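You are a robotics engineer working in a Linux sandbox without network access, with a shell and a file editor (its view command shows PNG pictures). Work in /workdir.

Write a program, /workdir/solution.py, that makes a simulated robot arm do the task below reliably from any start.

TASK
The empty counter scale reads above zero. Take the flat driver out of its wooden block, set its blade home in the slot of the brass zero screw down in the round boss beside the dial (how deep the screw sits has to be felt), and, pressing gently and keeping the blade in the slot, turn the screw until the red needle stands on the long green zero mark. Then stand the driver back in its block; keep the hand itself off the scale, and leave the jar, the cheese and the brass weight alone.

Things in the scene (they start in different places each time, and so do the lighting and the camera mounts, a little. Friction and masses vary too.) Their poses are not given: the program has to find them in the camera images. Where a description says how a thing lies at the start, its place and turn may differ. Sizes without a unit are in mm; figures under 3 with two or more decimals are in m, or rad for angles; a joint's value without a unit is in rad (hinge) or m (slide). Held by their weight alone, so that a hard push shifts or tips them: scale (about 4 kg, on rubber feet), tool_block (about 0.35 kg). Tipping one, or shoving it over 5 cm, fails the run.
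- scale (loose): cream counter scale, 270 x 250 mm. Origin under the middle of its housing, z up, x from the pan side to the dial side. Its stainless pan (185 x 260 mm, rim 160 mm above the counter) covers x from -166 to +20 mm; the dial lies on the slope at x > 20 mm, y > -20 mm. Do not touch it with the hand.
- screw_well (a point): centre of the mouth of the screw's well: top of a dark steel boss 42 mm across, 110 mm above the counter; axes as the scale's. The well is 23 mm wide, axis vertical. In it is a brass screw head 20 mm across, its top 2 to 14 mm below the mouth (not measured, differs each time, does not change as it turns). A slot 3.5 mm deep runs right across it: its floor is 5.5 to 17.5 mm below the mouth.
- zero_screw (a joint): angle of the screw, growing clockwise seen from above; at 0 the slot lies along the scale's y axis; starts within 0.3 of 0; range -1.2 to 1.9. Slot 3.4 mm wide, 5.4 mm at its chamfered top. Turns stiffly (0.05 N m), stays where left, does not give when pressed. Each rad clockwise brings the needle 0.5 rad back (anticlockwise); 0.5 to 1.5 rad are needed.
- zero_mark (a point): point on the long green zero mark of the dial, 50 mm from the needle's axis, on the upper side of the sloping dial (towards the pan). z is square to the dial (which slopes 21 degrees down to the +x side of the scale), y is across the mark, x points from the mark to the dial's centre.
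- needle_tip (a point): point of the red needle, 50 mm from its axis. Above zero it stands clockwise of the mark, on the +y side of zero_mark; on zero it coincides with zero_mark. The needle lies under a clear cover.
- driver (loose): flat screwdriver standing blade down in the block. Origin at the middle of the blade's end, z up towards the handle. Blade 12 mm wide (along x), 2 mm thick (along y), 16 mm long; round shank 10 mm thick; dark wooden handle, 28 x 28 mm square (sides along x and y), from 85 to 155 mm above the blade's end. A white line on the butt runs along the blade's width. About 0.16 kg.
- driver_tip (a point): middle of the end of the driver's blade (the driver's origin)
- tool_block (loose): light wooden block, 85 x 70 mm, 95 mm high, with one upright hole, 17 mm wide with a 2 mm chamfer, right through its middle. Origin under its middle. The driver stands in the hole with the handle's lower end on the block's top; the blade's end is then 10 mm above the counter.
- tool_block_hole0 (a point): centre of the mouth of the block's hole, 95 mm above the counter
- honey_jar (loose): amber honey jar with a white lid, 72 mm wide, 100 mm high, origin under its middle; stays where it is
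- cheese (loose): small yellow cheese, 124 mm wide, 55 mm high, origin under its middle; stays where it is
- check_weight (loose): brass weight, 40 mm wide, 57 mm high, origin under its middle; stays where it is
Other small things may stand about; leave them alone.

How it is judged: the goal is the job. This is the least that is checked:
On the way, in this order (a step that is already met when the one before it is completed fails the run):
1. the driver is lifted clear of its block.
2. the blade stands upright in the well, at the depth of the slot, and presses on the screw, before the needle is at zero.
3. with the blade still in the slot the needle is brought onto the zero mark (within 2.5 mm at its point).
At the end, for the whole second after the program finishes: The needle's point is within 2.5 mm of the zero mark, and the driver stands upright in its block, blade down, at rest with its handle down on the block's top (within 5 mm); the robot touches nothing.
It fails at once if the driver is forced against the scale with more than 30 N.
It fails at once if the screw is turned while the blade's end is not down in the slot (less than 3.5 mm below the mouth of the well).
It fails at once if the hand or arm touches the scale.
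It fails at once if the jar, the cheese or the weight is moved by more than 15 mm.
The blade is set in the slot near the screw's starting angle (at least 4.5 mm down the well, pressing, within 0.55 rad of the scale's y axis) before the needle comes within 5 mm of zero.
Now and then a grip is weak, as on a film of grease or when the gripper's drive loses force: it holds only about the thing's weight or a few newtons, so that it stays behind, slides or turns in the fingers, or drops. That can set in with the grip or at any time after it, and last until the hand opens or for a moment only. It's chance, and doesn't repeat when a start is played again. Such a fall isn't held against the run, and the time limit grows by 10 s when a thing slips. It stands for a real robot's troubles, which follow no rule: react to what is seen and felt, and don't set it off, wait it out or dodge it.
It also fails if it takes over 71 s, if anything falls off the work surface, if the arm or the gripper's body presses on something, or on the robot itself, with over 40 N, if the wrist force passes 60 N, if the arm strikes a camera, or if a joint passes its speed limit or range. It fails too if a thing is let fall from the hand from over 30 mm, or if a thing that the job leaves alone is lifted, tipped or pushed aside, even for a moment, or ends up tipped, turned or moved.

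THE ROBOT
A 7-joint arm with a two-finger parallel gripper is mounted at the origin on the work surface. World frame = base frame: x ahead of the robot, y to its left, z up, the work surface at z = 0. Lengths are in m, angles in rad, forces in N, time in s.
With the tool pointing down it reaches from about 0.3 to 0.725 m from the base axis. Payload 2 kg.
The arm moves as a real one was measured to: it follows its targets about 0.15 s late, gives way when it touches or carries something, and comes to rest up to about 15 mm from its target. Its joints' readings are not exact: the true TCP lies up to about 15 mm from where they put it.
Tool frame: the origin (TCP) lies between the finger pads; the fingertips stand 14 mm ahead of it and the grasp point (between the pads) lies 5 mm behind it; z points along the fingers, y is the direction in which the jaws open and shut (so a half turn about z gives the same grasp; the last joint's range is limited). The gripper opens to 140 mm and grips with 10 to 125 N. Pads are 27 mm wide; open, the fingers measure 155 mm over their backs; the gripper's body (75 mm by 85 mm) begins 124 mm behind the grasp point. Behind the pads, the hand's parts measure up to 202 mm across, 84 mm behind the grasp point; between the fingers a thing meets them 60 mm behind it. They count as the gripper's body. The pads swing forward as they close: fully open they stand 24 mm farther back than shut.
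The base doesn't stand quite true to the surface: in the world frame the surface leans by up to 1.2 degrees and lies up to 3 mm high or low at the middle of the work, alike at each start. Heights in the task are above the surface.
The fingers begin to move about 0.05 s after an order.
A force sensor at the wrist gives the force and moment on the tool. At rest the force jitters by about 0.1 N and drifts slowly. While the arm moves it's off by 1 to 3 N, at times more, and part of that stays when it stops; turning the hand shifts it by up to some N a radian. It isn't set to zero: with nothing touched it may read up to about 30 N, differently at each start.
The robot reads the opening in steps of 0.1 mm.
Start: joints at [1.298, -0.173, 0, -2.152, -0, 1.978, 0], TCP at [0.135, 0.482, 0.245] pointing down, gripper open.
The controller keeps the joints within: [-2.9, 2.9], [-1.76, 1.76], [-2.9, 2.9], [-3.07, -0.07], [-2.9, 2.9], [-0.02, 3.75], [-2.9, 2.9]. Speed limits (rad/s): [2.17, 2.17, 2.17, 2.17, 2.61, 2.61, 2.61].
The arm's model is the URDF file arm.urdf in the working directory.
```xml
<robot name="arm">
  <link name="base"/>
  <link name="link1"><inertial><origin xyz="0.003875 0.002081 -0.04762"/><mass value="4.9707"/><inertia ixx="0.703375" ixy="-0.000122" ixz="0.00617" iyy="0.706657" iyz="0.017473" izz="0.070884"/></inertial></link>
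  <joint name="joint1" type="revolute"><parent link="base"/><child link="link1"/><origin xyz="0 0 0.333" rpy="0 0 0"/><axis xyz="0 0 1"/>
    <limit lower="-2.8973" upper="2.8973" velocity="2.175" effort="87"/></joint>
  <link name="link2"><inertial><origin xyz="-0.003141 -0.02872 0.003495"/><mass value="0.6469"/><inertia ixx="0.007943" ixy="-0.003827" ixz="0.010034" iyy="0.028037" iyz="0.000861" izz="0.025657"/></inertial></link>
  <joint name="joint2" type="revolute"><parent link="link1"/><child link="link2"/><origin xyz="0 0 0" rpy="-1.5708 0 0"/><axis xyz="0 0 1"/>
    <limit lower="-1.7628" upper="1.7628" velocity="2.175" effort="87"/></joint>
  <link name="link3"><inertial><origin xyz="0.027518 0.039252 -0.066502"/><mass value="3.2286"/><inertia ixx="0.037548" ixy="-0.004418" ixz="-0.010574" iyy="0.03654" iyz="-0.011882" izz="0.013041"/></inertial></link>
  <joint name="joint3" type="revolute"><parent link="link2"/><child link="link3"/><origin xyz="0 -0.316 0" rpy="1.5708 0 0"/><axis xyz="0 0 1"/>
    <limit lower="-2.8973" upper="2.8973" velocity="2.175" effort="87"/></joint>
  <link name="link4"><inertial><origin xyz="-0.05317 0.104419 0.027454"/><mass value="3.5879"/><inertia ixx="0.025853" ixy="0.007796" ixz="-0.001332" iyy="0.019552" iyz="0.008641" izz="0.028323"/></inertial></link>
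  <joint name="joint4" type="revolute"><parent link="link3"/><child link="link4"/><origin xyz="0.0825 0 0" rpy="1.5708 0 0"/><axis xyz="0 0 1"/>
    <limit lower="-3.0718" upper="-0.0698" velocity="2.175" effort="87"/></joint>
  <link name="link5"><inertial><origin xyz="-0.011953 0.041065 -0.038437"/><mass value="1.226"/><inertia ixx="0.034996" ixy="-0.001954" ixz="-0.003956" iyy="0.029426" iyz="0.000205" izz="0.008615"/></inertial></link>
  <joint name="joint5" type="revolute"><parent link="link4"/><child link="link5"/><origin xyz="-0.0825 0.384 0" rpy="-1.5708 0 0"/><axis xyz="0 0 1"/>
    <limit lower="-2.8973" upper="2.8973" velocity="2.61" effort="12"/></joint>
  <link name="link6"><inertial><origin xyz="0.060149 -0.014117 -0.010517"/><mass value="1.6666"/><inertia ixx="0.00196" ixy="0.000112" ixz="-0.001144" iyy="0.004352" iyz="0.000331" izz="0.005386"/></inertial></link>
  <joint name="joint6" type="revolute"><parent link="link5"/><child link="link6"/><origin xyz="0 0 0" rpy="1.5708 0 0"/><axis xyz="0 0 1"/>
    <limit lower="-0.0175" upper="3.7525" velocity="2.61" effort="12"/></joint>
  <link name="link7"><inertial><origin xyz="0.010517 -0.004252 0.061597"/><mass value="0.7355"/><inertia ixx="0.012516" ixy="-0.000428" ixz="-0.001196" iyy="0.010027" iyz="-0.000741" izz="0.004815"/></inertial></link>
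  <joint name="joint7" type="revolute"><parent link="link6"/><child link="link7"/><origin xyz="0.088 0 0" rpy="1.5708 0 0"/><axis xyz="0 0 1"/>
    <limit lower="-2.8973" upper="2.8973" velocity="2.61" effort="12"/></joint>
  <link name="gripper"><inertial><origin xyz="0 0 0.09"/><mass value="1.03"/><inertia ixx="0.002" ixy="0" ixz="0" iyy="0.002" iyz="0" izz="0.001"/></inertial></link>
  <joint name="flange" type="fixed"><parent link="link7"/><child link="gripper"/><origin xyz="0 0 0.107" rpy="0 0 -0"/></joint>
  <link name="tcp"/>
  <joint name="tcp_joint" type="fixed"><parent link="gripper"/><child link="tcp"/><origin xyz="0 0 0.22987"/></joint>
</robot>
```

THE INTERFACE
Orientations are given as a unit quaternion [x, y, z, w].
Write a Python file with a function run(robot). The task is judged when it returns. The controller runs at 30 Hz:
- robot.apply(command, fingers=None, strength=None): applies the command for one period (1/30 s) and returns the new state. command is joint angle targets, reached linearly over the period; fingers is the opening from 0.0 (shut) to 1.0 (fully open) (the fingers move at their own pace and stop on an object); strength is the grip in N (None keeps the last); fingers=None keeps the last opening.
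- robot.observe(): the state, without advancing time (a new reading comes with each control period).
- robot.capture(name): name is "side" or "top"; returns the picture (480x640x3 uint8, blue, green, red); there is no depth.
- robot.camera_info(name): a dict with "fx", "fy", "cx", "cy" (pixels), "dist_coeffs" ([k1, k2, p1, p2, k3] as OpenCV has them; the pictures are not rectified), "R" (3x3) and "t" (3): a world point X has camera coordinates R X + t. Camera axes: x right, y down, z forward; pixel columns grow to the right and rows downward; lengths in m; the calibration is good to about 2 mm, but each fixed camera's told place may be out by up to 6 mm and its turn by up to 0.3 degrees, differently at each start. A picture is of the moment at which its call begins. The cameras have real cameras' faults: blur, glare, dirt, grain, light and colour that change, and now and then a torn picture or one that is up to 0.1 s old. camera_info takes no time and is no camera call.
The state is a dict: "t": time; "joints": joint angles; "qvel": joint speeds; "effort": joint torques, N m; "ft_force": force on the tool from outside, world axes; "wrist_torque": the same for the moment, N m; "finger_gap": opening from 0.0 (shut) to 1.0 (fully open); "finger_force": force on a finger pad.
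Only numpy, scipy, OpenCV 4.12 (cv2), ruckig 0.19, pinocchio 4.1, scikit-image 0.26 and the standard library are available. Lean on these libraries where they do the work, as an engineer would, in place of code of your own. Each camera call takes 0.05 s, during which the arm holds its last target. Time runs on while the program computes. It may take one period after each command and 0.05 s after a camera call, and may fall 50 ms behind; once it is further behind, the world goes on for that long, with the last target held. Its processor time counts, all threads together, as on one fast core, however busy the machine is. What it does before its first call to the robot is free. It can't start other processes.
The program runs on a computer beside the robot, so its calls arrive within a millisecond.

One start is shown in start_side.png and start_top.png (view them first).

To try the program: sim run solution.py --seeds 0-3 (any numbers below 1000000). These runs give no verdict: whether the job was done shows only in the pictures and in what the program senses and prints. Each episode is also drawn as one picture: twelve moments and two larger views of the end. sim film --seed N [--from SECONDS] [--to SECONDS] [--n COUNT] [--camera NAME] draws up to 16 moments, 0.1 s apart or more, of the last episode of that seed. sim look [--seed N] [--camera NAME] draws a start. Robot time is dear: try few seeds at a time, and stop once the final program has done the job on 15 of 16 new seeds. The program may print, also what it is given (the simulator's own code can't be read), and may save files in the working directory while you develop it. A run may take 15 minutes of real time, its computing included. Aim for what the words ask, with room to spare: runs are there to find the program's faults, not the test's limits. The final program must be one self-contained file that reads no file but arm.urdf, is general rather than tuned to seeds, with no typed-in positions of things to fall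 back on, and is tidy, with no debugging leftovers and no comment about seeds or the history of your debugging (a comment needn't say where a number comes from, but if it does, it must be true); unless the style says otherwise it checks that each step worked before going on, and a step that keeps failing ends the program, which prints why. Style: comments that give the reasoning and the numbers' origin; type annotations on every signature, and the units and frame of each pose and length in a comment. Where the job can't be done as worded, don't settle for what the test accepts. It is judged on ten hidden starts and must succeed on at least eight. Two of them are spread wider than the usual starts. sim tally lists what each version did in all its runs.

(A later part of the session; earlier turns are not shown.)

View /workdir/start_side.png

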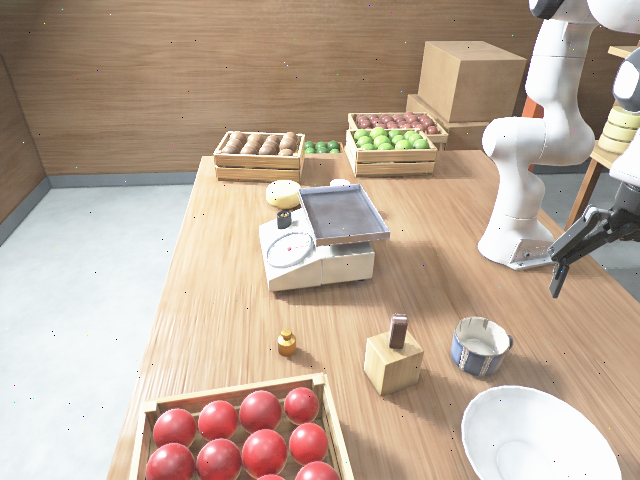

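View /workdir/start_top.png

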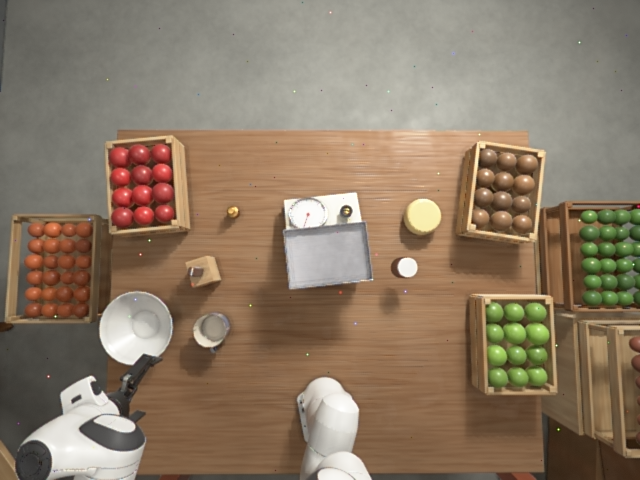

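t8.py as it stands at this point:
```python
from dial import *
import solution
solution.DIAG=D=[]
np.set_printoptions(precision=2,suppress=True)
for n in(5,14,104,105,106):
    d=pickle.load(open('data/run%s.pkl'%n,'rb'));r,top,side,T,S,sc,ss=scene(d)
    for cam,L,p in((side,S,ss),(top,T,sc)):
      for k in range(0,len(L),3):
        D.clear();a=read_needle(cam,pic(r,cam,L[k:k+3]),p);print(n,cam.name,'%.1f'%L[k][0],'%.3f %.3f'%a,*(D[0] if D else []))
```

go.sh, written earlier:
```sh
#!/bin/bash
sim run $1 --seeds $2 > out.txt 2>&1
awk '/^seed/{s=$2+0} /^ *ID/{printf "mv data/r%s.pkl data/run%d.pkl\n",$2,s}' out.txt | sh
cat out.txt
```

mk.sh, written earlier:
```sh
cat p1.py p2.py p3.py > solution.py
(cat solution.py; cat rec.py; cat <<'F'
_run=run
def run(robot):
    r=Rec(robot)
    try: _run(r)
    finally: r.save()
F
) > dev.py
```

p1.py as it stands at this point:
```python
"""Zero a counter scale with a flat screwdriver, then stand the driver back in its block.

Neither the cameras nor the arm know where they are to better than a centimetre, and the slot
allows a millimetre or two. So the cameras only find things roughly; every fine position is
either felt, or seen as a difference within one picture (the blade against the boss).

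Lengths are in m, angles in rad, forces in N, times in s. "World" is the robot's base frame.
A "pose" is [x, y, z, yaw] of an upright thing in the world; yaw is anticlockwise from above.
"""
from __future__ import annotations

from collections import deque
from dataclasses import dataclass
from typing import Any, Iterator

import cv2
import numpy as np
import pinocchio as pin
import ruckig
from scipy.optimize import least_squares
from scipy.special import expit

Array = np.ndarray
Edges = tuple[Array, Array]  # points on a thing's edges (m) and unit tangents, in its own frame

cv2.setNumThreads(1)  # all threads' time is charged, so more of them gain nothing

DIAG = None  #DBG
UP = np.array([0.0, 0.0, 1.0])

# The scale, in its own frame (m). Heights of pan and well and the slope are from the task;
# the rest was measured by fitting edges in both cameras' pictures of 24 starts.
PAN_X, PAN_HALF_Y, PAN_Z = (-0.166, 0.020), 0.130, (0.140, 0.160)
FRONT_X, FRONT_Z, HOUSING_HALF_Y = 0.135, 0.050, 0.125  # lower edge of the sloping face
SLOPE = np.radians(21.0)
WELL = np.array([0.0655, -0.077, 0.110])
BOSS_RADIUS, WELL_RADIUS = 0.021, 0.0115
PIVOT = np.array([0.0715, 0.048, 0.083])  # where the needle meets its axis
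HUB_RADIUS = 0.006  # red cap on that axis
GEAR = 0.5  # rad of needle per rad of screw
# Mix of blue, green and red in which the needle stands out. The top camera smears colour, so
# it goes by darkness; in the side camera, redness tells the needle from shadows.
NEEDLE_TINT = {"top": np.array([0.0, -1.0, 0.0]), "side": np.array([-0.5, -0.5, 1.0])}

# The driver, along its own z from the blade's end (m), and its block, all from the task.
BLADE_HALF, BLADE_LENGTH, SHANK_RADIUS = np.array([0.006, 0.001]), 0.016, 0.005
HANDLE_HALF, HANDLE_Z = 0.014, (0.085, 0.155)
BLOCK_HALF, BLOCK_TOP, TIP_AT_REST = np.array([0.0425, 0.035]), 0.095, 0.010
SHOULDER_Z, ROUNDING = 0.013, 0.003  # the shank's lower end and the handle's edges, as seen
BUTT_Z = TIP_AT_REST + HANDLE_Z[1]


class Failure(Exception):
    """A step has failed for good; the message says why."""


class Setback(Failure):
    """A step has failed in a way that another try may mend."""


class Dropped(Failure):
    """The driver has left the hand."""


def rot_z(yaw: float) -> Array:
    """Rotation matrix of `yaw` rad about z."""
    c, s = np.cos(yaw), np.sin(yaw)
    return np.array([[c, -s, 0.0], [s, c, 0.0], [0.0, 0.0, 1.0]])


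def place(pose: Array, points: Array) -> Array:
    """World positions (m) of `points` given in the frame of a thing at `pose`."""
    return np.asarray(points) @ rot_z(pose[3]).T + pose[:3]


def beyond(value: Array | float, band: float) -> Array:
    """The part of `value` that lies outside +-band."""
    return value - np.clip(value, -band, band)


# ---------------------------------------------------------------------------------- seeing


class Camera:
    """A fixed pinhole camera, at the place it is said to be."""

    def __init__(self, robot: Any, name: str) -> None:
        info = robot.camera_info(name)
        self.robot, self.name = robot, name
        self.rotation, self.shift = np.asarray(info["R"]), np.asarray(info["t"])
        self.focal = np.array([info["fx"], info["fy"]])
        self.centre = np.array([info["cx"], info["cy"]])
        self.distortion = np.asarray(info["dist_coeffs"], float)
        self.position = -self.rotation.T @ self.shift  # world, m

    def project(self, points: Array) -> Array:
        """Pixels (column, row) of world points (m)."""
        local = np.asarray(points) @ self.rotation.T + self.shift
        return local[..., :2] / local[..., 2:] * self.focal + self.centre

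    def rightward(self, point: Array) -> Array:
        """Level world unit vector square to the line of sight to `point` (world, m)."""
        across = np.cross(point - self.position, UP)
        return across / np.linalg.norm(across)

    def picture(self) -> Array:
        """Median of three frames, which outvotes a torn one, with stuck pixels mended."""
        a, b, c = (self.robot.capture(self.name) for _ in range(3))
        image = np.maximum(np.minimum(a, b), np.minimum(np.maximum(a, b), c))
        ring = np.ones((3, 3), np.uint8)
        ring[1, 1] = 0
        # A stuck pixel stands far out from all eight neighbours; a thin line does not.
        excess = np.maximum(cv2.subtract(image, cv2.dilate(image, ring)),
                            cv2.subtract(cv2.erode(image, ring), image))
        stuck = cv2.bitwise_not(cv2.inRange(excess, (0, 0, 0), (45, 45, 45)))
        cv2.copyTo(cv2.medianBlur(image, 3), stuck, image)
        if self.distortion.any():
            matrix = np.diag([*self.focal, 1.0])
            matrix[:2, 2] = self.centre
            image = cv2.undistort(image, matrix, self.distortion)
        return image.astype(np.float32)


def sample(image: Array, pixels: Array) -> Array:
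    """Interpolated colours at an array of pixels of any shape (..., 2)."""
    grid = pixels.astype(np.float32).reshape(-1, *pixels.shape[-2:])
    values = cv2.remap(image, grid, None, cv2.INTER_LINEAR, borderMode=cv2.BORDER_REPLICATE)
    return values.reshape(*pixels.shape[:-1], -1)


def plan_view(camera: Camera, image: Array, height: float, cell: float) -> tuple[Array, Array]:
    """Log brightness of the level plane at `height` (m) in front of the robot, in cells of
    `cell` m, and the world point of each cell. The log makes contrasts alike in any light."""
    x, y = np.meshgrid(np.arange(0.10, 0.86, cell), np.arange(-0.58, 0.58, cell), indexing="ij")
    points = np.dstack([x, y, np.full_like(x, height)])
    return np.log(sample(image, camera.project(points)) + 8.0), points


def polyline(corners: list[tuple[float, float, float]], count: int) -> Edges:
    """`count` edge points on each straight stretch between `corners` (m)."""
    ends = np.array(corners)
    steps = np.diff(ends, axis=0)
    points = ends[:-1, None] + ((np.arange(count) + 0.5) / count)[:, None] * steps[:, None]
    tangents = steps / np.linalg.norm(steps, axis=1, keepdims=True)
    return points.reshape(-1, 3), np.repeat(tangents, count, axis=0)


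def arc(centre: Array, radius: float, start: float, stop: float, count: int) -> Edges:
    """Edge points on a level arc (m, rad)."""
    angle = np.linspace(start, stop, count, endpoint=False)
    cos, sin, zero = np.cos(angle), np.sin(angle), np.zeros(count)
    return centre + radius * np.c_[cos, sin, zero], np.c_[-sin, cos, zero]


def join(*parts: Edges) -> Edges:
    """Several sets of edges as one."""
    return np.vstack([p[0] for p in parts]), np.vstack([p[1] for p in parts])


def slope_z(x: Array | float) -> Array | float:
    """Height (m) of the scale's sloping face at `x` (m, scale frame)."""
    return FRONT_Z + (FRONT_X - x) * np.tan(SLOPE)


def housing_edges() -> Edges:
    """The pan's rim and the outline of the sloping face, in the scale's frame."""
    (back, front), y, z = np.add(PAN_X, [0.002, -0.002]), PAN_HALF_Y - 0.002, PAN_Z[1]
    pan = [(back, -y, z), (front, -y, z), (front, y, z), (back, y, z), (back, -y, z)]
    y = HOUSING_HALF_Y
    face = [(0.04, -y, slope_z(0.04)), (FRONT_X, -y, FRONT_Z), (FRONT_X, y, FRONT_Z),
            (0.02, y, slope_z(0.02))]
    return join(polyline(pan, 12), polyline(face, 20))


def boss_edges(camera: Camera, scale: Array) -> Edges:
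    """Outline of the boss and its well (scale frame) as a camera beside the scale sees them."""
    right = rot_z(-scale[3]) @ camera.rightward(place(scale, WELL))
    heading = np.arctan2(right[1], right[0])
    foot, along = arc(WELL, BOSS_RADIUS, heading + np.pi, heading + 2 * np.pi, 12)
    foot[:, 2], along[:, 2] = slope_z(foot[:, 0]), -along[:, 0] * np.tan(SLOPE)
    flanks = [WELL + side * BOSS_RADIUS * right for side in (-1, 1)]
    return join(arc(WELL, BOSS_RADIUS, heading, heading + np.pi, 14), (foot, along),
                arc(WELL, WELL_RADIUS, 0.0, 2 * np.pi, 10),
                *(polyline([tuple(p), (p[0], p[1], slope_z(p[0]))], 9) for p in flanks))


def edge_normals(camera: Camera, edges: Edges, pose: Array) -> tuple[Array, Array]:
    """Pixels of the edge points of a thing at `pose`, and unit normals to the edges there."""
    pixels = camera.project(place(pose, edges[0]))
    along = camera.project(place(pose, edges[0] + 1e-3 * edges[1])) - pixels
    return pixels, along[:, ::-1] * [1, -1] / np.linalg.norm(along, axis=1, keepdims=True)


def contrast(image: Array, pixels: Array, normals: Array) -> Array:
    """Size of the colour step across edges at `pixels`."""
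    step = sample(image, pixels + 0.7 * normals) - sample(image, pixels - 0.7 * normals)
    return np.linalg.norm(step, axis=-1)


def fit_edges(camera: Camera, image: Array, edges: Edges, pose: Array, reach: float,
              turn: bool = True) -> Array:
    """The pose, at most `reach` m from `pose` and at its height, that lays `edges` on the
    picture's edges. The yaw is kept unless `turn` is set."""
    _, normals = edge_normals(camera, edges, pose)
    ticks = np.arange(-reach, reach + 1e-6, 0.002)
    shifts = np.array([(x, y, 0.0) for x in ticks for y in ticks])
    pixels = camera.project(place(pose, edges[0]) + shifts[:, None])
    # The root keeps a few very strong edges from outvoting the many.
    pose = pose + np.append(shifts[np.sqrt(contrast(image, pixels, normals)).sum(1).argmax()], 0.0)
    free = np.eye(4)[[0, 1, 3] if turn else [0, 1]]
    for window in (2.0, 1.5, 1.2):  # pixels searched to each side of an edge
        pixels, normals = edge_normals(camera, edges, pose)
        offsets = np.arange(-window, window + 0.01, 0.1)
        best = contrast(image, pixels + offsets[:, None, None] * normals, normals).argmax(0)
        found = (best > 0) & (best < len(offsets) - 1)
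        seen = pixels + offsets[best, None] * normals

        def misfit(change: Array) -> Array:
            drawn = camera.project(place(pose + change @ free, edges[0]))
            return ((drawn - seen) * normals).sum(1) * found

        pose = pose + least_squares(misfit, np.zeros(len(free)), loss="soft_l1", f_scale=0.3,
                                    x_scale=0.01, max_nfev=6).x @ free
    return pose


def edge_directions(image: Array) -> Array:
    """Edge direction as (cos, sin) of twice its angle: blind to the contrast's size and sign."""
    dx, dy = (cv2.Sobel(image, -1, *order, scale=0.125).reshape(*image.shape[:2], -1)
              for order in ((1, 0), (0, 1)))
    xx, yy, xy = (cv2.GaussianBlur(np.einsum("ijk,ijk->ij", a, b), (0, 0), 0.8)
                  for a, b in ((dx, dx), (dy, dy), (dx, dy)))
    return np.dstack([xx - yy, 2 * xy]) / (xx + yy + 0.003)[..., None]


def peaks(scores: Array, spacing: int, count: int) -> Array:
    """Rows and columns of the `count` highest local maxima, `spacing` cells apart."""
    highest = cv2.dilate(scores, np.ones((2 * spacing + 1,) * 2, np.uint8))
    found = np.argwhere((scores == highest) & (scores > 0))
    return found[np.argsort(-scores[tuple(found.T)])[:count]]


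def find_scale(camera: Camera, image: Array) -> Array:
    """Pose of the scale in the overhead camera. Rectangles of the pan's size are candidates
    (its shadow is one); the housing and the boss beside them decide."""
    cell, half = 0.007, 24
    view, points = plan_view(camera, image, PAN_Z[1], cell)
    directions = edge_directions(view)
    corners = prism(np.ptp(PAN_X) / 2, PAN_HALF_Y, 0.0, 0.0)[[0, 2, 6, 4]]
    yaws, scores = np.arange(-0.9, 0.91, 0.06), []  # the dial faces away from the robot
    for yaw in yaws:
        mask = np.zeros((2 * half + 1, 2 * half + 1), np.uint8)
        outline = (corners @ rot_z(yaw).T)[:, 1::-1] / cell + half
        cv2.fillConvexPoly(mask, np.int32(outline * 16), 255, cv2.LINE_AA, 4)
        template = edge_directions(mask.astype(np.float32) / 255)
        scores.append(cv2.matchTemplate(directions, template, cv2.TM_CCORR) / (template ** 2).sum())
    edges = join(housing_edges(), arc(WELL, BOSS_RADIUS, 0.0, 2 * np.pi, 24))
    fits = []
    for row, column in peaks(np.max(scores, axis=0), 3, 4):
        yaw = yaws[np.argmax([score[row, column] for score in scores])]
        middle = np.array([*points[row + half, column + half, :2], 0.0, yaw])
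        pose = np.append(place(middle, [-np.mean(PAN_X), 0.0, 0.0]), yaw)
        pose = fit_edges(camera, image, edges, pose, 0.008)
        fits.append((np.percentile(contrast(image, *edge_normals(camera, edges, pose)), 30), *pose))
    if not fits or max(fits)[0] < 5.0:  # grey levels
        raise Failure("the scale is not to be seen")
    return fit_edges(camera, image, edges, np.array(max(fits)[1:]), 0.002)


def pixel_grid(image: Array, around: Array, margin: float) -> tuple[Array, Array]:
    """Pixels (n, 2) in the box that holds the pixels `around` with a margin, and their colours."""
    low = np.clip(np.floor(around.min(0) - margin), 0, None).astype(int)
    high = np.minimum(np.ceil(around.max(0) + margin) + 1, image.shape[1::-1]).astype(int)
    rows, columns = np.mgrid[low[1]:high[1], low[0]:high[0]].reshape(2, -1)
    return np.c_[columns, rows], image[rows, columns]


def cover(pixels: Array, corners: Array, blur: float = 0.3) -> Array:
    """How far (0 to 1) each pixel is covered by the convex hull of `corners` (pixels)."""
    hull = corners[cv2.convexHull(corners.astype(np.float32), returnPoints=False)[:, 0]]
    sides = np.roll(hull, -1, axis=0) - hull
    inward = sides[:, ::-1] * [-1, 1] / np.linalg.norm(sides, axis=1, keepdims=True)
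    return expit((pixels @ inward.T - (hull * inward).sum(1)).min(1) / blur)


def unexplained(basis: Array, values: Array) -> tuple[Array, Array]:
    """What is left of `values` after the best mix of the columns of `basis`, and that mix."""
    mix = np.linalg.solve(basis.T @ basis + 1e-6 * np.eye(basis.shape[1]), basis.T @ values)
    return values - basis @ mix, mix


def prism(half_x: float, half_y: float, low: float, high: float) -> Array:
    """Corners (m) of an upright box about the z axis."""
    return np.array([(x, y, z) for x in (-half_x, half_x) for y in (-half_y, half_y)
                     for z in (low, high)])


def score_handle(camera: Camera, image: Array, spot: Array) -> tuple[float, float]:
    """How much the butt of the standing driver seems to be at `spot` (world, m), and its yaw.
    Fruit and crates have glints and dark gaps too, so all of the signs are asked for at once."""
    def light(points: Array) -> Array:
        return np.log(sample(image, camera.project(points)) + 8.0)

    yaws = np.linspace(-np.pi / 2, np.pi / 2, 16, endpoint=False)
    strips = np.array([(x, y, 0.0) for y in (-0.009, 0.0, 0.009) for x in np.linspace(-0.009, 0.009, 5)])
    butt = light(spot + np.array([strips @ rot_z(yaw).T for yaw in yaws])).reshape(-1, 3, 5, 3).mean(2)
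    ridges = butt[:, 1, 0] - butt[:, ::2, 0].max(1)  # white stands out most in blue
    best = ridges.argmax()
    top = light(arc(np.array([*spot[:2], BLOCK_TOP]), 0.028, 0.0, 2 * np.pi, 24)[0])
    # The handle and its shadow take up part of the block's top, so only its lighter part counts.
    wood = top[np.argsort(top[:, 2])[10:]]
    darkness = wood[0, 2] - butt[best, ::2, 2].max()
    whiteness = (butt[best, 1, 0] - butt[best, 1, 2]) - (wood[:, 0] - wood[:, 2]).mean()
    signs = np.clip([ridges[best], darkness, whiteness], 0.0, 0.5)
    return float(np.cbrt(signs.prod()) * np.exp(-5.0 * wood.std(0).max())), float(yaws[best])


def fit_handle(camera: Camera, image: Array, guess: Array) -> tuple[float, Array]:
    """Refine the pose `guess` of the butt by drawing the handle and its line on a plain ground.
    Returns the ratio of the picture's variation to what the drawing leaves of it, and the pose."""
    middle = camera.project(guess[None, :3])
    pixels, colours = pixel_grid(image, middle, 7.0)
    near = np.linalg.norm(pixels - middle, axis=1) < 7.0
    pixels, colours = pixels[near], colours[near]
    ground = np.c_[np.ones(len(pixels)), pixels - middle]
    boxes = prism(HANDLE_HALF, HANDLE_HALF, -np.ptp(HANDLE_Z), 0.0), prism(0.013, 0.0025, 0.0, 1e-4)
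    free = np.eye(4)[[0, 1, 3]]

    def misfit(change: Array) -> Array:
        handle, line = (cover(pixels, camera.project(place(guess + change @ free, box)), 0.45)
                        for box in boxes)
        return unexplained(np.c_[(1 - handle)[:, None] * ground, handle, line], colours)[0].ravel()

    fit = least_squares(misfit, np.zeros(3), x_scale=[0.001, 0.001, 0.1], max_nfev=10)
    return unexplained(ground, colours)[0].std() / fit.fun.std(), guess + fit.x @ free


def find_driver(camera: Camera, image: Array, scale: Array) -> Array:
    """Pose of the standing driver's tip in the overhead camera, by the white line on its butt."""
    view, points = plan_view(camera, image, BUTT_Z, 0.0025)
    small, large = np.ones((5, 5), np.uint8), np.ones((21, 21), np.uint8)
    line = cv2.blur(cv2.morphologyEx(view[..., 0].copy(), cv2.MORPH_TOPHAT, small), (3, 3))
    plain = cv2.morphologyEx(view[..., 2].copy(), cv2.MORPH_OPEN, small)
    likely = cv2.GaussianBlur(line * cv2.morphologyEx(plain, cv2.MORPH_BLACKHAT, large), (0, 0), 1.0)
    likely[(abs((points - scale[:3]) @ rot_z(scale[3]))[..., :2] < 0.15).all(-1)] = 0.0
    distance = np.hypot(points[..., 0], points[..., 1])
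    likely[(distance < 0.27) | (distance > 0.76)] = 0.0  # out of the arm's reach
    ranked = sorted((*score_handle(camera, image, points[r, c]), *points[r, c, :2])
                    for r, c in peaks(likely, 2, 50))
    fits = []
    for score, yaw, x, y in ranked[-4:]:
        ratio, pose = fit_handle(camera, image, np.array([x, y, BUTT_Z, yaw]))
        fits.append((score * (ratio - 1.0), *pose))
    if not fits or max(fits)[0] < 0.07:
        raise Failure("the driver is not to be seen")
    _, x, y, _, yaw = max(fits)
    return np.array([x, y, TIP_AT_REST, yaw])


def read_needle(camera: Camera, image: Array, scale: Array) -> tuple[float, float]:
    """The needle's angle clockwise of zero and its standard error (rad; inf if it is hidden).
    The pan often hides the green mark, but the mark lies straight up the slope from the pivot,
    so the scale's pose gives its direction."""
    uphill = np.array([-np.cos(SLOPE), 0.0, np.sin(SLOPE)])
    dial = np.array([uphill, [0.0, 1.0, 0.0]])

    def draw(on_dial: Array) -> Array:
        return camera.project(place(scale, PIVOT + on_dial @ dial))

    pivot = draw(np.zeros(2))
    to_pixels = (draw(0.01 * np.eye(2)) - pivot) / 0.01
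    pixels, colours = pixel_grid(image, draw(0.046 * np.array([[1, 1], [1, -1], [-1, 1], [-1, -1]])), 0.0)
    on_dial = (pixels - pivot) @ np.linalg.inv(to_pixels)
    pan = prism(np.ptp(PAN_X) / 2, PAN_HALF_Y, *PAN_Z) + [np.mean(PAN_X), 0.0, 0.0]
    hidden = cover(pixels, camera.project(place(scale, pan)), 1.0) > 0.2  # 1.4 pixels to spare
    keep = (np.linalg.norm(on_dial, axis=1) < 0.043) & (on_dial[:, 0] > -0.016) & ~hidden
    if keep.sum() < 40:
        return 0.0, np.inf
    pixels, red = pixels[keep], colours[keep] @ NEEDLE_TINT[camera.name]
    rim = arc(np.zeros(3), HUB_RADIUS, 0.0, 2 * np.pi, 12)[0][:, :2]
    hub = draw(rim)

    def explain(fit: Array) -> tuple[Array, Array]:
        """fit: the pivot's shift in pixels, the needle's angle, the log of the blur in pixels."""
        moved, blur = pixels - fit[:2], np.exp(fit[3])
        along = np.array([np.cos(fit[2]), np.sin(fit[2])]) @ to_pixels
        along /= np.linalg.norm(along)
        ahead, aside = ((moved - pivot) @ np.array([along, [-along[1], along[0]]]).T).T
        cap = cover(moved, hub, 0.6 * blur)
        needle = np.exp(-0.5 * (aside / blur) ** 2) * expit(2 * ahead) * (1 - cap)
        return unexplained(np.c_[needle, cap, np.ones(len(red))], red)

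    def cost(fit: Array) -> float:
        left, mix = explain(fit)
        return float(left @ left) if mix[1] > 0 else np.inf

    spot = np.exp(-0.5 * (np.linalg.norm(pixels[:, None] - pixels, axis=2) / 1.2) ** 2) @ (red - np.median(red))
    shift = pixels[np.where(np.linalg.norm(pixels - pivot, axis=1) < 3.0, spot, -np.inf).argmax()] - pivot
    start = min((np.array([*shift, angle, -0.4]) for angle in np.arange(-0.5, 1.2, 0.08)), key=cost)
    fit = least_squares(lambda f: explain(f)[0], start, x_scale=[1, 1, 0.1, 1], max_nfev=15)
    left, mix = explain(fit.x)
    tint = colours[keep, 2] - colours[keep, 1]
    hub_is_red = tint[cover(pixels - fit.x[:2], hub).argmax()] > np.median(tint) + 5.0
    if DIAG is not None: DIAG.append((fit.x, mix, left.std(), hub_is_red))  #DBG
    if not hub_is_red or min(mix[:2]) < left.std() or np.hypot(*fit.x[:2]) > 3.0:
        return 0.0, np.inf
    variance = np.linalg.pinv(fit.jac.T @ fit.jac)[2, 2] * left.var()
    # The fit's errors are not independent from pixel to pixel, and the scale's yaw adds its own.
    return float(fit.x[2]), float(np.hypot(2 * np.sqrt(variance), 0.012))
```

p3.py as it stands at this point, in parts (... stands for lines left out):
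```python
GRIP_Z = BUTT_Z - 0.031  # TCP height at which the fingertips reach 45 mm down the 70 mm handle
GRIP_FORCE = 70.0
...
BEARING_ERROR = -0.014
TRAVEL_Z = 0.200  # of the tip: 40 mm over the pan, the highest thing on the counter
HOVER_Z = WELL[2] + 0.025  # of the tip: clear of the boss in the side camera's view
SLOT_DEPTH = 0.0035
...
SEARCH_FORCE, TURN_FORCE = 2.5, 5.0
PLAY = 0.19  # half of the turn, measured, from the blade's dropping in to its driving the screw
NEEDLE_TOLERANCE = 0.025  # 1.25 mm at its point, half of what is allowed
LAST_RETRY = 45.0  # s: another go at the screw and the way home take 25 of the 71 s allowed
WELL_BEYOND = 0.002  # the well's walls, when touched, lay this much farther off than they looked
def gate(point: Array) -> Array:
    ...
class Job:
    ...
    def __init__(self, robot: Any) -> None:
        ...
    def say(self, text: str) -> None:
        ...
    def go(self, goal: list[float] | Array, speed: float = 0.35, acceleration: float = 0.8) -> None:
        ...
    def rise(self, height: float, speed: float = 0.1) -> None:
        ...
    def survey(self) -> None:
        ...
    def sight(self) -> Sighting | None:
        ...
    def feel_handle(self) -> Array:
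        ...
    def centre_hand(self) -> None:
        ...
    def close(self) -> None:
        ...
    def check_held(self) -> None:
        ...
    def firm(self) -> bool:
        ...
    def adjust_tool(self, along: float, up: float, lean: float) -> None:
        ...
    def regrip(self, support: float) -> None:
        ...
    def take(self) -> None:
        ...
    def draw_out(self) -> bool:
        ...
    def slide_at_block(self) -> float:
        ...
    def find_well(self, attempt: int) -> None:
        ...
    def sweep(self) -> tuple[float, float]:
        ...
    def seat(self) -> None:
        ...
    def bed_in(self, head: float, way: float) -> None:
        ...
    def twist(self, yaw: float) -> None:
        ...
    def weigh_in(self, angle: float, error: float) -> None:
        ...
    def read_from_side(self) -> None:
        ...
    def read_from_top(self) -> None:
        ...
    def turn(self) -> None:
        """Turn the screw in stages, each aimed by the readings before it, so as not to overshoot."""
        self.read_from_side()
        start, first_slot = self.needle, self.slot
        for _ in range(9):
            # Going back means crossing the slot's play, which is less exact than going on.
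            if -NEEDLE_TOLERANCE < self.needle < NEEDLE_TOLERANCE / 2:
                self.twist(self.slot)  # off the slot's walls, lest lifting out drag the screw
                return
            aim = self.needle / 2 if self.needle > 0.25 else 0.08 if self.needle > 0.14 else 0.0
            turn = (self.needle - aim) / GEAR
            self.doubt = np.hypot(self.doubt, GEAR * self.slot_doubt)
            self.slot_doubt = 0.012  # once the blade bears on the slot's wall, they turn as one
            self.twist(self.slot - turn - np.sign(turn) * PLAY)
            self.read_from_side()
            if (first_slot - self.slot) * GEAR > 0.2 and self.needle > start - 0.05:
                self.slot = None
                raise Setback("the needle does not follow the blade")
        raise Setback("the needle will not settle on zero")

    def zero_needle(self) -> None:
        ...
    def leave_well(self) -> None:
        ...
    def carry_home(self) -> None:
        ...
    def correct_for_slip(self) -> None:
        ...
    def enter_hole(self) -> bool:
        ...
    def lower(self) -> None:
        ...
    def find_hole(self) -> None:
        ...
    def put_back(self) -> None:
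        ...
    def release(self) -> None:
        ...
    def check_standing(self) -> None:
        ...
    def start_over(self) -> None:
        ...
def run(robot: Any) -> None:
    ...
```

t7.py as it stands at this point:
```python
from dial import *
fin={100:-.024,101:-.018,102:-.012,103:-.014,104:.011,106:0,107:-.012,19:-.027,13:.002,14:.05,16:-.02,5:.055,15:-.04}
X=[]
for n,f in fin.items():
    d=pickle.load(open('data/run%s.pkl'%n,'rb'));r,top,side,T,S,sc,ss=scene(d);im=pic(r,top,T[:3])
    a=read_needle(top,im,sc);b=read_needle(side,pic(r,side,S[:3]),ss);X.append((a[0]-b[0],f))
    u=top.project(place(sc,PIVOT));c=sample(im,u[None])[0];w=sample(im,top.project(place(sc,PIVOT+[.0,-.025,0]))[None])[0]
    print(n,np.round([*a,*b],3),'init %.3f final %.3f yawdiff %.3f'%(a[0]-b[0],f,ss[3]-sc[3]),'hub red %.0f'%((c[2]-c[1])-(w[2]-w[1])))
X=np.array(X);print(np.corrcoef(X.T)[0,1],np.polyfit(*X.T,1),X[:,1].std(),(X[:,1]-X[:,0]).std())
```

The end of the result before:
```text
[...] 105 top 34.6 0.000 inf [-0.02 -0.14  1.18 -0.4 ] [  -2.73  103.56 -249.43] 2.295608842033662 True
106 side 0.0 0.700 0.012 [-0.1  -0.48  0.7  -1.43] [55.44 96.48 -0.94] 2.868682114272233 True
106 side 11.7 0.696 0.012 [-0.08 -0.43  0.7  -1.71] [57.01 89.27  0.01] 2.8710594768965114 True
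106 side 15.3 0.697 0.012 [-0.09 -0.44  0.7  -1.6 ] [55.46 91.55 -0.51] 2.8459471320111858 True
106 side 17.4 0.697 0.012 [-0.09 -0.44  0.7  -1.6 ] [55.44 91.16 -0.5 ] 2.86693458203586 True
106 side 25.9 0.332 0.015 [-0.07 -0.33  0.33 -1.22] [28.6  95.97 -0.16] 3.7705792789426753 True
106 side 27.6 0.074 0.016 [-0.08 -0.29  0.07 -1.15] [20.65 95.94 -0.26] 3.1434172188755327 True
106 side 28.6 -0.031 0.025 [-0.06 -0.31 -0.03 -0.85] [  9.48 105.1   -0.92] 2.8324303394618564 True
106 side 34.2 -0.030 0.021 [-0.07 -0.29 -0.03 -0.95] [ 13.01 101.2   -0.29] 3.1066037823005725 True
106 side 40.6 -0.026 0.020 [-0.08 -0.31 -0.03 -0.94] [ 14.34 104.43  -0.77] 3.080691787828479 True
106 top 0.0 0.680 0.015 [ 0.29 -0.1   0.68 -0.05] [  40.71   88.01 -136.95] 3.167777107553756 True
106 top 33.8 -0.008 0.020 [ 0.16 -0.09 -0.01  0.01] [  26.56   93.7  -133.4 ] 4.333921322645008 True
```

```bash
cd /workdir; export OMP_NUM_THREADS=1 OPENBLAS_NUM_THREADS=1; python3 - <<'E'
def rep(s,a,b):
    assert a in s,a
    return s.replace(a,b)
s=open('p1.py').read()
a=s.index("    def cost(fit");b=s.index("    left, mix = explain(fit.x)")
s=s[:a]+'''    def cost(fit: Array) -> float:
        left, mix = explain(fit)
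        return float(left @ left) if min(mix[:2]) > 0 else np.inf

    # The hub first, since the needle is so thin that it is missed from a pivot half a pixel off.
    shifts = np.mgrid[-2:3, -2:3].reshape(2, -1).T
    shift = max(shifts, key=lambda s: cover(pixels - s, hub) @ (red - np.median(red))).astype(float)
    shift += least_squares(lambda s: explain(np.array([*(shift + s), np.pi / 2, -0.6]))[0], np.zeros(2),
                           max_nfev=6).x
    start = min((np.array([*shift, angle, -0.6]) for angle in np.arange(-0.5, 1.2, 0.05)), key=cost)
    fit = least_squares(lambda f: explain(f)[0], start, x_scale=[1, 1, 0.1, 1], max_nfev=15,
                        bounds=([-np.inf] * 3 + [-1.1], [np.inf] * 3 + [0.5]))
'''+s[b:]
open('p1.py','w').write(s)
s=open('p3.py').read()
s=rep(s,'''            self.read_from_side()
            if (first''','''            counted = self.needle
            self.read_from_side()
            self.slot_doubt += abs(beyond(self.needle - counted, 0.025)) / GEAR
            if (first''')
open('p3.py','w').write(s)
E
sh mk.sh; python3 t8.py | cut -c1-50 | paste - - - ; sed -i 's/X.append((a\[0\]-b\[0\],f))/X.append((a[0]-b[0],f))/' t7.py; python3 t7.py | tail -4
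sed -n '/^# fault injection/,$p' dev_f.py > faults.txt; sed -i 's/\[0,.005,0\]/[0,.0035,0]/' faults.txt; cat dev.py faults.txt > dev_f.py; ./go.sh dev_f.py 3,5,14 | grep -v -e drawn -e ID -e score
```

```text
5 side 0.0 0.290 0.021 [ 0.27 -0.2   0.29 -1.1 ] [	5 side 11.8 0.286 0.024 [ 0.29 -0.16  0.29 -1.1 ] 	5 side 14.7 0.287 0.023 [ 0.28 -0.16  0.29 -1.09] 
5 side 16.8 0.287 0.022 [ 0.28 -0.18  0.29 -1.1 ] 	5 side 26.5 0.129 0.036 [ 0.4  -0.19  0.13 -0.91] 	5 side 28.6 0.071 0.019 [ 0.33 -0.17  0.07 -1.04] 
5 side 29.6 0.072 0.020 [ 0.34 -0.17  0.07 -1.02] 	5 side 30.5 0.050 0.021 [ 0.27 -0.21  0.05 -1.1 ] 	5 side 31.1 0.015 0.043 [ 0.31 -0.18  0.02 -0.99] 
5 side 36.2 0.021 0.041 [ 0.29 -0.19  0.02 -1.04] 	5 side 42.5 0.021 0.039 [ 0.28 -0.18  0.02 -1.09] 	5 top 0.0 0.319 0.014 [ 0.01  0.03  0.32 -0.26] [ 
5 top 35.7 0.075 0.014 [-0.01  0.06  0.08 -0.34] [	14 side 0.0 0.525 0.016 [ 0.98 -0.23  0.52 -1.1 ] 	14 side 13.1 0.540 0.019 [ 1.3  -0.38  0.54 -1.1 ]
14 side 16.2 0.523 0.016 [ 0.97 -0.22  0.52 -1.1 ]	14 side 18.3 0.525 0.017 [ 1.19 -0.25  0.53 -1.04]	14 side 27.0 0.258 0.018 [ 0.92 -0.16  0.26 -1.1 ]
14 side 28.4 0.083 0.017 [ 0.98 -0.27  0.08 -1.1 ]	14 side 29.4 -0.001 0.021 [ 0.88 -0.2  -0.   -1.1 	14 side 34.6 0.039 0.027 [ 0.9  -0.35  0.04 -1.09]
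14 side 42.3 0.000 inf [-0.84  3.12  1.09  0.5 ] [	14 top 0.0 0.557 0.014 [ 0.01 -0.09  0.56 -0.32] [	14 top 34.2 0.053 0.018 [-0.01 -0.08  0.05 -0.03] 
104 side 0.0 0.327 0.031 [-0.97 -0.01  0.33 -1.1 ]	104 side 11.3 0.337 0.019 [-0.99 -0.04  0.34 -1.06	104 side 14.5 0.340 0.018 [-1.02 -0.05  0.34 -1.1 
104 side 16.6 0.338 0.020 [-0.99 -0.04  0.34 -1.09	104 side 25.5 0.226 0.017 [-1.   -0.03  0.23 -1.1 	104 side 26.8 0.098 0.020 [-1.1  -0.05  0.1  -1.1 
104 side 27.9 0.008 0.021 [-1.13 -0.04  0.01 -1.1 	104 side 33.1 -0.001 0.032 [-1.1   0.01 -0.   -1.1	104 side 39.5 0.010 0.021 [-1.16 -0.04  0.01 -1.1 
104 top 0.0 0.444 0.015 [ 0.19 -0.4   0.44 -0.08] 	104 top 32.7 0.011 0.015 [ 0.16 -0.48  0.01 -0.12]	105 side 0.0 0.619 0.014 [-0.01 -0.41  0.62 -0.98]
105 side 13.8 0.620 0.014 [-0.   -0.42  0.62 -0.97	105 side 16.6 0.618 0.014 [-0.01 -0.4   0.62 -0.99	105 side 18.8 0.618 0.014 [-0.   -0.41  0.62 -0.99
105 side 27.4 0.332 0.014 [-0.16 -0.57  0.33 -1.05	105 side 29.1 0.072 0.018 [-0.24 -0.45  0.07 -0.88	105 side 30.1 -0.001 0.015 [-0.16 -0.5  -0.   -0.9
105 side 35.0 -0.002 0.016 [-0.18 -0.49 -0.   -0.9	105 side 41.6 0.000 0.016 [-0.19 -0.5   0.   -0.91	105 top 0.0 0.644 0.014 [-0.03 -0.26  0.64 -0.46] 
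105 top 34.6 -0.002 0.055 [-0.01 -0.15 -0.   -0.42	106 side 0.0 0.698 0.013 [-0.12 -0.47  0.7  -1.1 ]	106 side 11.7 0.685 0.014 [-0.08 -0.35  0.68 -1.1 
106 side 15.3 0.687 0.013 [-0.1  -0.37  0.69 -1.1 	106 side 17.4 0.687 0.014 [-0.1  -0.37  0.69 -1.1 	106 side 25.9 0.331 0.015 [-0.08 -0.31  0.33 -1.1 
106 side 27.6 0.072 0.017 [-0.09 -0.29  0.07 -1.1 	106 side 28.6 -0.031 0.025 [-0.06 -0.31 -0.03 -0.8	106 side 34.2 -0.030 0.021 [-0.07 -0.29 -0.03 -0.9
106 side 40.6 -0.026 0.020 [-0.08 -0.31 -0.03 -0.9	106 top 0.0 0.680 0.015 [ 0.29 -0.1   0.68 -0.05] 	106 top 33.8 -0.008 0.020 [ 0.16 -0.09 -0.01  0.01
16 [0.581 0.014 0.587 0.013] init -0.006 final -0.020 yawdiff 0.022 hub red 54
5 [0.319 0.014 0.29  0.021] init 0.029 final 0.055 yawdiff 0.009 hub red 50
15 [0.376 0.014 0.412 0.014] init -0.035 final -0.040 yawdiff 0.007 hub red 53
0.5566464790219589 [ 0.37367237 -0.00325671] 0.0271439293288257 0.03391000823728548
seed 3: ran (54.56 s, 0.47 s of it while the program computed)
  peaks (forces smoothed over 0.04 s; joint_speed as a share of its limit): {'wrist_N': 9.05, 'joint_speed': 0.57}
  printed:
      0.0 s  needle [0.478 0.014 0.478 0.013]
      0.8 s  scale at [0.491 0.034 0.    0.045], driver at [ 0.591 -0.401  0.01   0.134], needle 0.48 rad above zero
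      8.2 s  handle -2.0 -0.18 0.7
     11.2 s  handle 6.2 0.18 2.2
     12.0 s  gripped [-3.38030181 -2.18334816]
     15.2 s  [ -3.417 -35.095  -0.036] [ 0.1  -0.22 -1.45 -0.02 -0.01 -0.  ]
     15.2 s  slide -29.9
     19.5 s  down at [ 0.73527037 -0.55707429 18.04706996 -0.06595402] [-0.84  1.04  5.73  0.48  0.31  0.  ]
     19.5 s  the grip is slipping: taking a fresh hold
     23.9 s  [-5.132  1.904 -0.012] [ 0.26  0.09 -0.12  0.   -0.01 -0.  ]
     23.9 s  slide 7.1
     23.9 s  the driver is out of its block
     26.9 s  [ 2.607 -1.425 -0.019] [ 0.29 -0.29  0.03  0.03 -0.03  0.  ]
     29.1 s  [-2.439e+00  8.400e-02 -1.000e-03] [ 0.22  0.23 -0.05 -0.02 -0.12 -0.02]
     32.0 s  well [-0.49635858 -8.63648221 -5.58087931] first [0.64029631 7.60446098 4.38681409]
     36.6 s  the blade is in the slot, 14.2 mm down the well
     36.6 s  seated 4.0 [0.50520469 0.6244155 ]
     36.6 s  needle 0.478 +- 0.013 count 0.478 gain 0.54
     38.9 s  needle 0.262 +- 0.013 count 0.237 gain 0.94
     40.1 s  needle 0.126 +- 0.014 count 0.128 gain 0.51
     41.3 s  needle 0.001 +- 0.014 count -0.002 gain 0.42
     46.0 s  needle 0.002 +- 0.014 count -0.001 gain 0.62
     46.0 s  the needle stands +0.1 mm from the mark
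     46.5 s  [-1.0252e+01  2.1830e+00  1.0000e-02] [ 0.4  -0.53 -0.12  0.01  0.24  0.01]
     51.3 s  down at [ 0.51347583 -0.35244585 -0.38433488  0.19388436] [-0.17  0.55  4.34  0.22  0.09 -0.  ]
     53.1 s  likeness 0.91
     53.1 s  done
seed 5: ran (44.07 s, 0.52 s of it while the program computed)
  peaks (forces smoothed over 0.04 s; joint_speed as a share of its limit): {'wrist_N': 3.88, 'joint_speed': 0.57}
  printed:
      0.0 s  needle [0.319 0.014 0.29  0.021]
      0.8 s  scale at [ 0.499  0.077  0.    -0.119], driver at [ 0.435  0.29   0.01  -0.163], needle 0.32 rad above zero
      5.5 s  handle 0.5 0.11 0.0
      8.7 s  handle 1.8 0.20 0.0
      9.1 s  gripped [ 4.31348867 -4.19735843]
     11.8 s  [ 5.339e+00 -8.395e+00  3.000e-03] [ 0.18  0.32 -1.8   0.02 -0.02 -0.02]
     11.8 s  slide -0.2
     11.8 s  the driver is out of its block
     14.9 s  [ -3.848 -10.311   0.02 ] [-0.07  0.06 -1.46 -0.03  0.03  0.01]
     17.0 s  [ -2.886 -10.768   0.011] [-0.84  0.43 -1.54 -0.02 -0.04  0.14]
     19.5 s  well [  0.98050838 -10.64994931   2.11194033] first [0.12304001 1.63213802 1.01916024]
     24.9 s  the blade is in the slot, 15.7 mm down the well
     24.9 s  seated 3.8 [ 0.1148557  -0.07723566]
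     24.9 s  needle 0.304 +- 0.027 count 0.319 gain 0.20
     26.8 s  needle 0.148 +- 0.031 count 0.156 gain 0.73
     27.7 s  the grip is slipping: taking a fresh hold
     29.0 s  needle 0.104 +- 0.016 count 0.082 gain 0.74
     30.1 s  needle 0.069 +- 0.024 count -0.001 gain 0.95
     31.1 s  needle -0.002 +- 0.022 count -0.002 gain 0.85
     35.7 s  needle 0.027 +- 0.014 count -0.002 gain 0.68
     35.7 s  the needle stands +0.9 mm from the mark
     36.2 s  [ 7.454 -8.82  -0.024] [ 1.01  0.26 -0.12 -0.04  0.02 -0.09]
     40.9 s  down at [ 0.23878914 -0.13059119 -0.08691033 -0.18790961] [-1.4  -0.63  7.   -0.35  0.56 -0.01]
     42.6 s  likeness 0.90
     42.6 s  done
seed 14: ran (46.13 s, 0.93 s of it while the program computed)
  peaks (forces smoothed over 0.04 s; joint_speed as a share of its limit): {'wrist_N': 4.26, 'joint_speed': 0.57}
  printed:
      0.0 s  needle [0.557 0.014 0.525 0.016]
      1.1 s  scale at [0.547 0.058 0.    0.174], driver at [0.596 0.379 0.01  0.337], needle 0.56 rad above zero
      6.3 s  handle -0.1 0.18 0.0
      9.3 s  handle -4.0 -0.18 0.0
     10.0 s  gripped [  7.30801228 -11.59904826]
     13.3 s  [ 2.291e+00 -1.104e+01  2.000e-03] [-0.17  0.04 -1.42 -0.01 -0.02 -0.  ]
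     13.3 s  slide -0.0
     13.3 s  the driver is out of its block
     16.6 s  [ -6.512 -10.171   0.017] [-0.03 -0.32 -1.46 -0.    0.04  0.  ]
     18.7 s  [-7.546 -9.746  0.018] [ 0.12 -0.25 -1.63 -0.02 -0.08  0.04]
     21.4 s  well [  0.66638655 -17.77235092   1.49065666] first [-0.02618161  2.06366353  1.27704247]
     25.2 s  the blade is in the slot, 15.4 mm down the well
     25.2 s  seated 3.0 [-0.43591486  1.78548787]
     25.2 s  needle 0.554 +- 0.016 count 0.557 gain 0.46
     27.6 s  needle 0.266 +- 0.019 count 0.276 gain 0.87
     28.8 s  needle 0.148 +- 0.021 count 0.131 gain 0.46
     30.0 s  needle 0.006 +- 0.017 count -0.002 gain 0.45
     34.8 s  needle 0.027 +- 0.018 count 0.001 gain 0.49
     34.8 s  the needle stands +0.7 mm from the mark
     35.3 s  [ 7.910e-01 -1.129e+01  7.000e-03] [-0.02 -0.11 -0.11 -0.05  0.12 -0.11]
     37.9 s  the shank has caught on the hole's edge: centring the blade by touch
    walls 0.00867160116409571
     42.8 s  down at [ 1.17931757 -2.82636867 -0.27086354 -1.45689034] [-0.44  0.22  2.91  0.15  0.11 -0.01]
     44.5 s  likeness 0.97
     44.5 s  done
3 run
```

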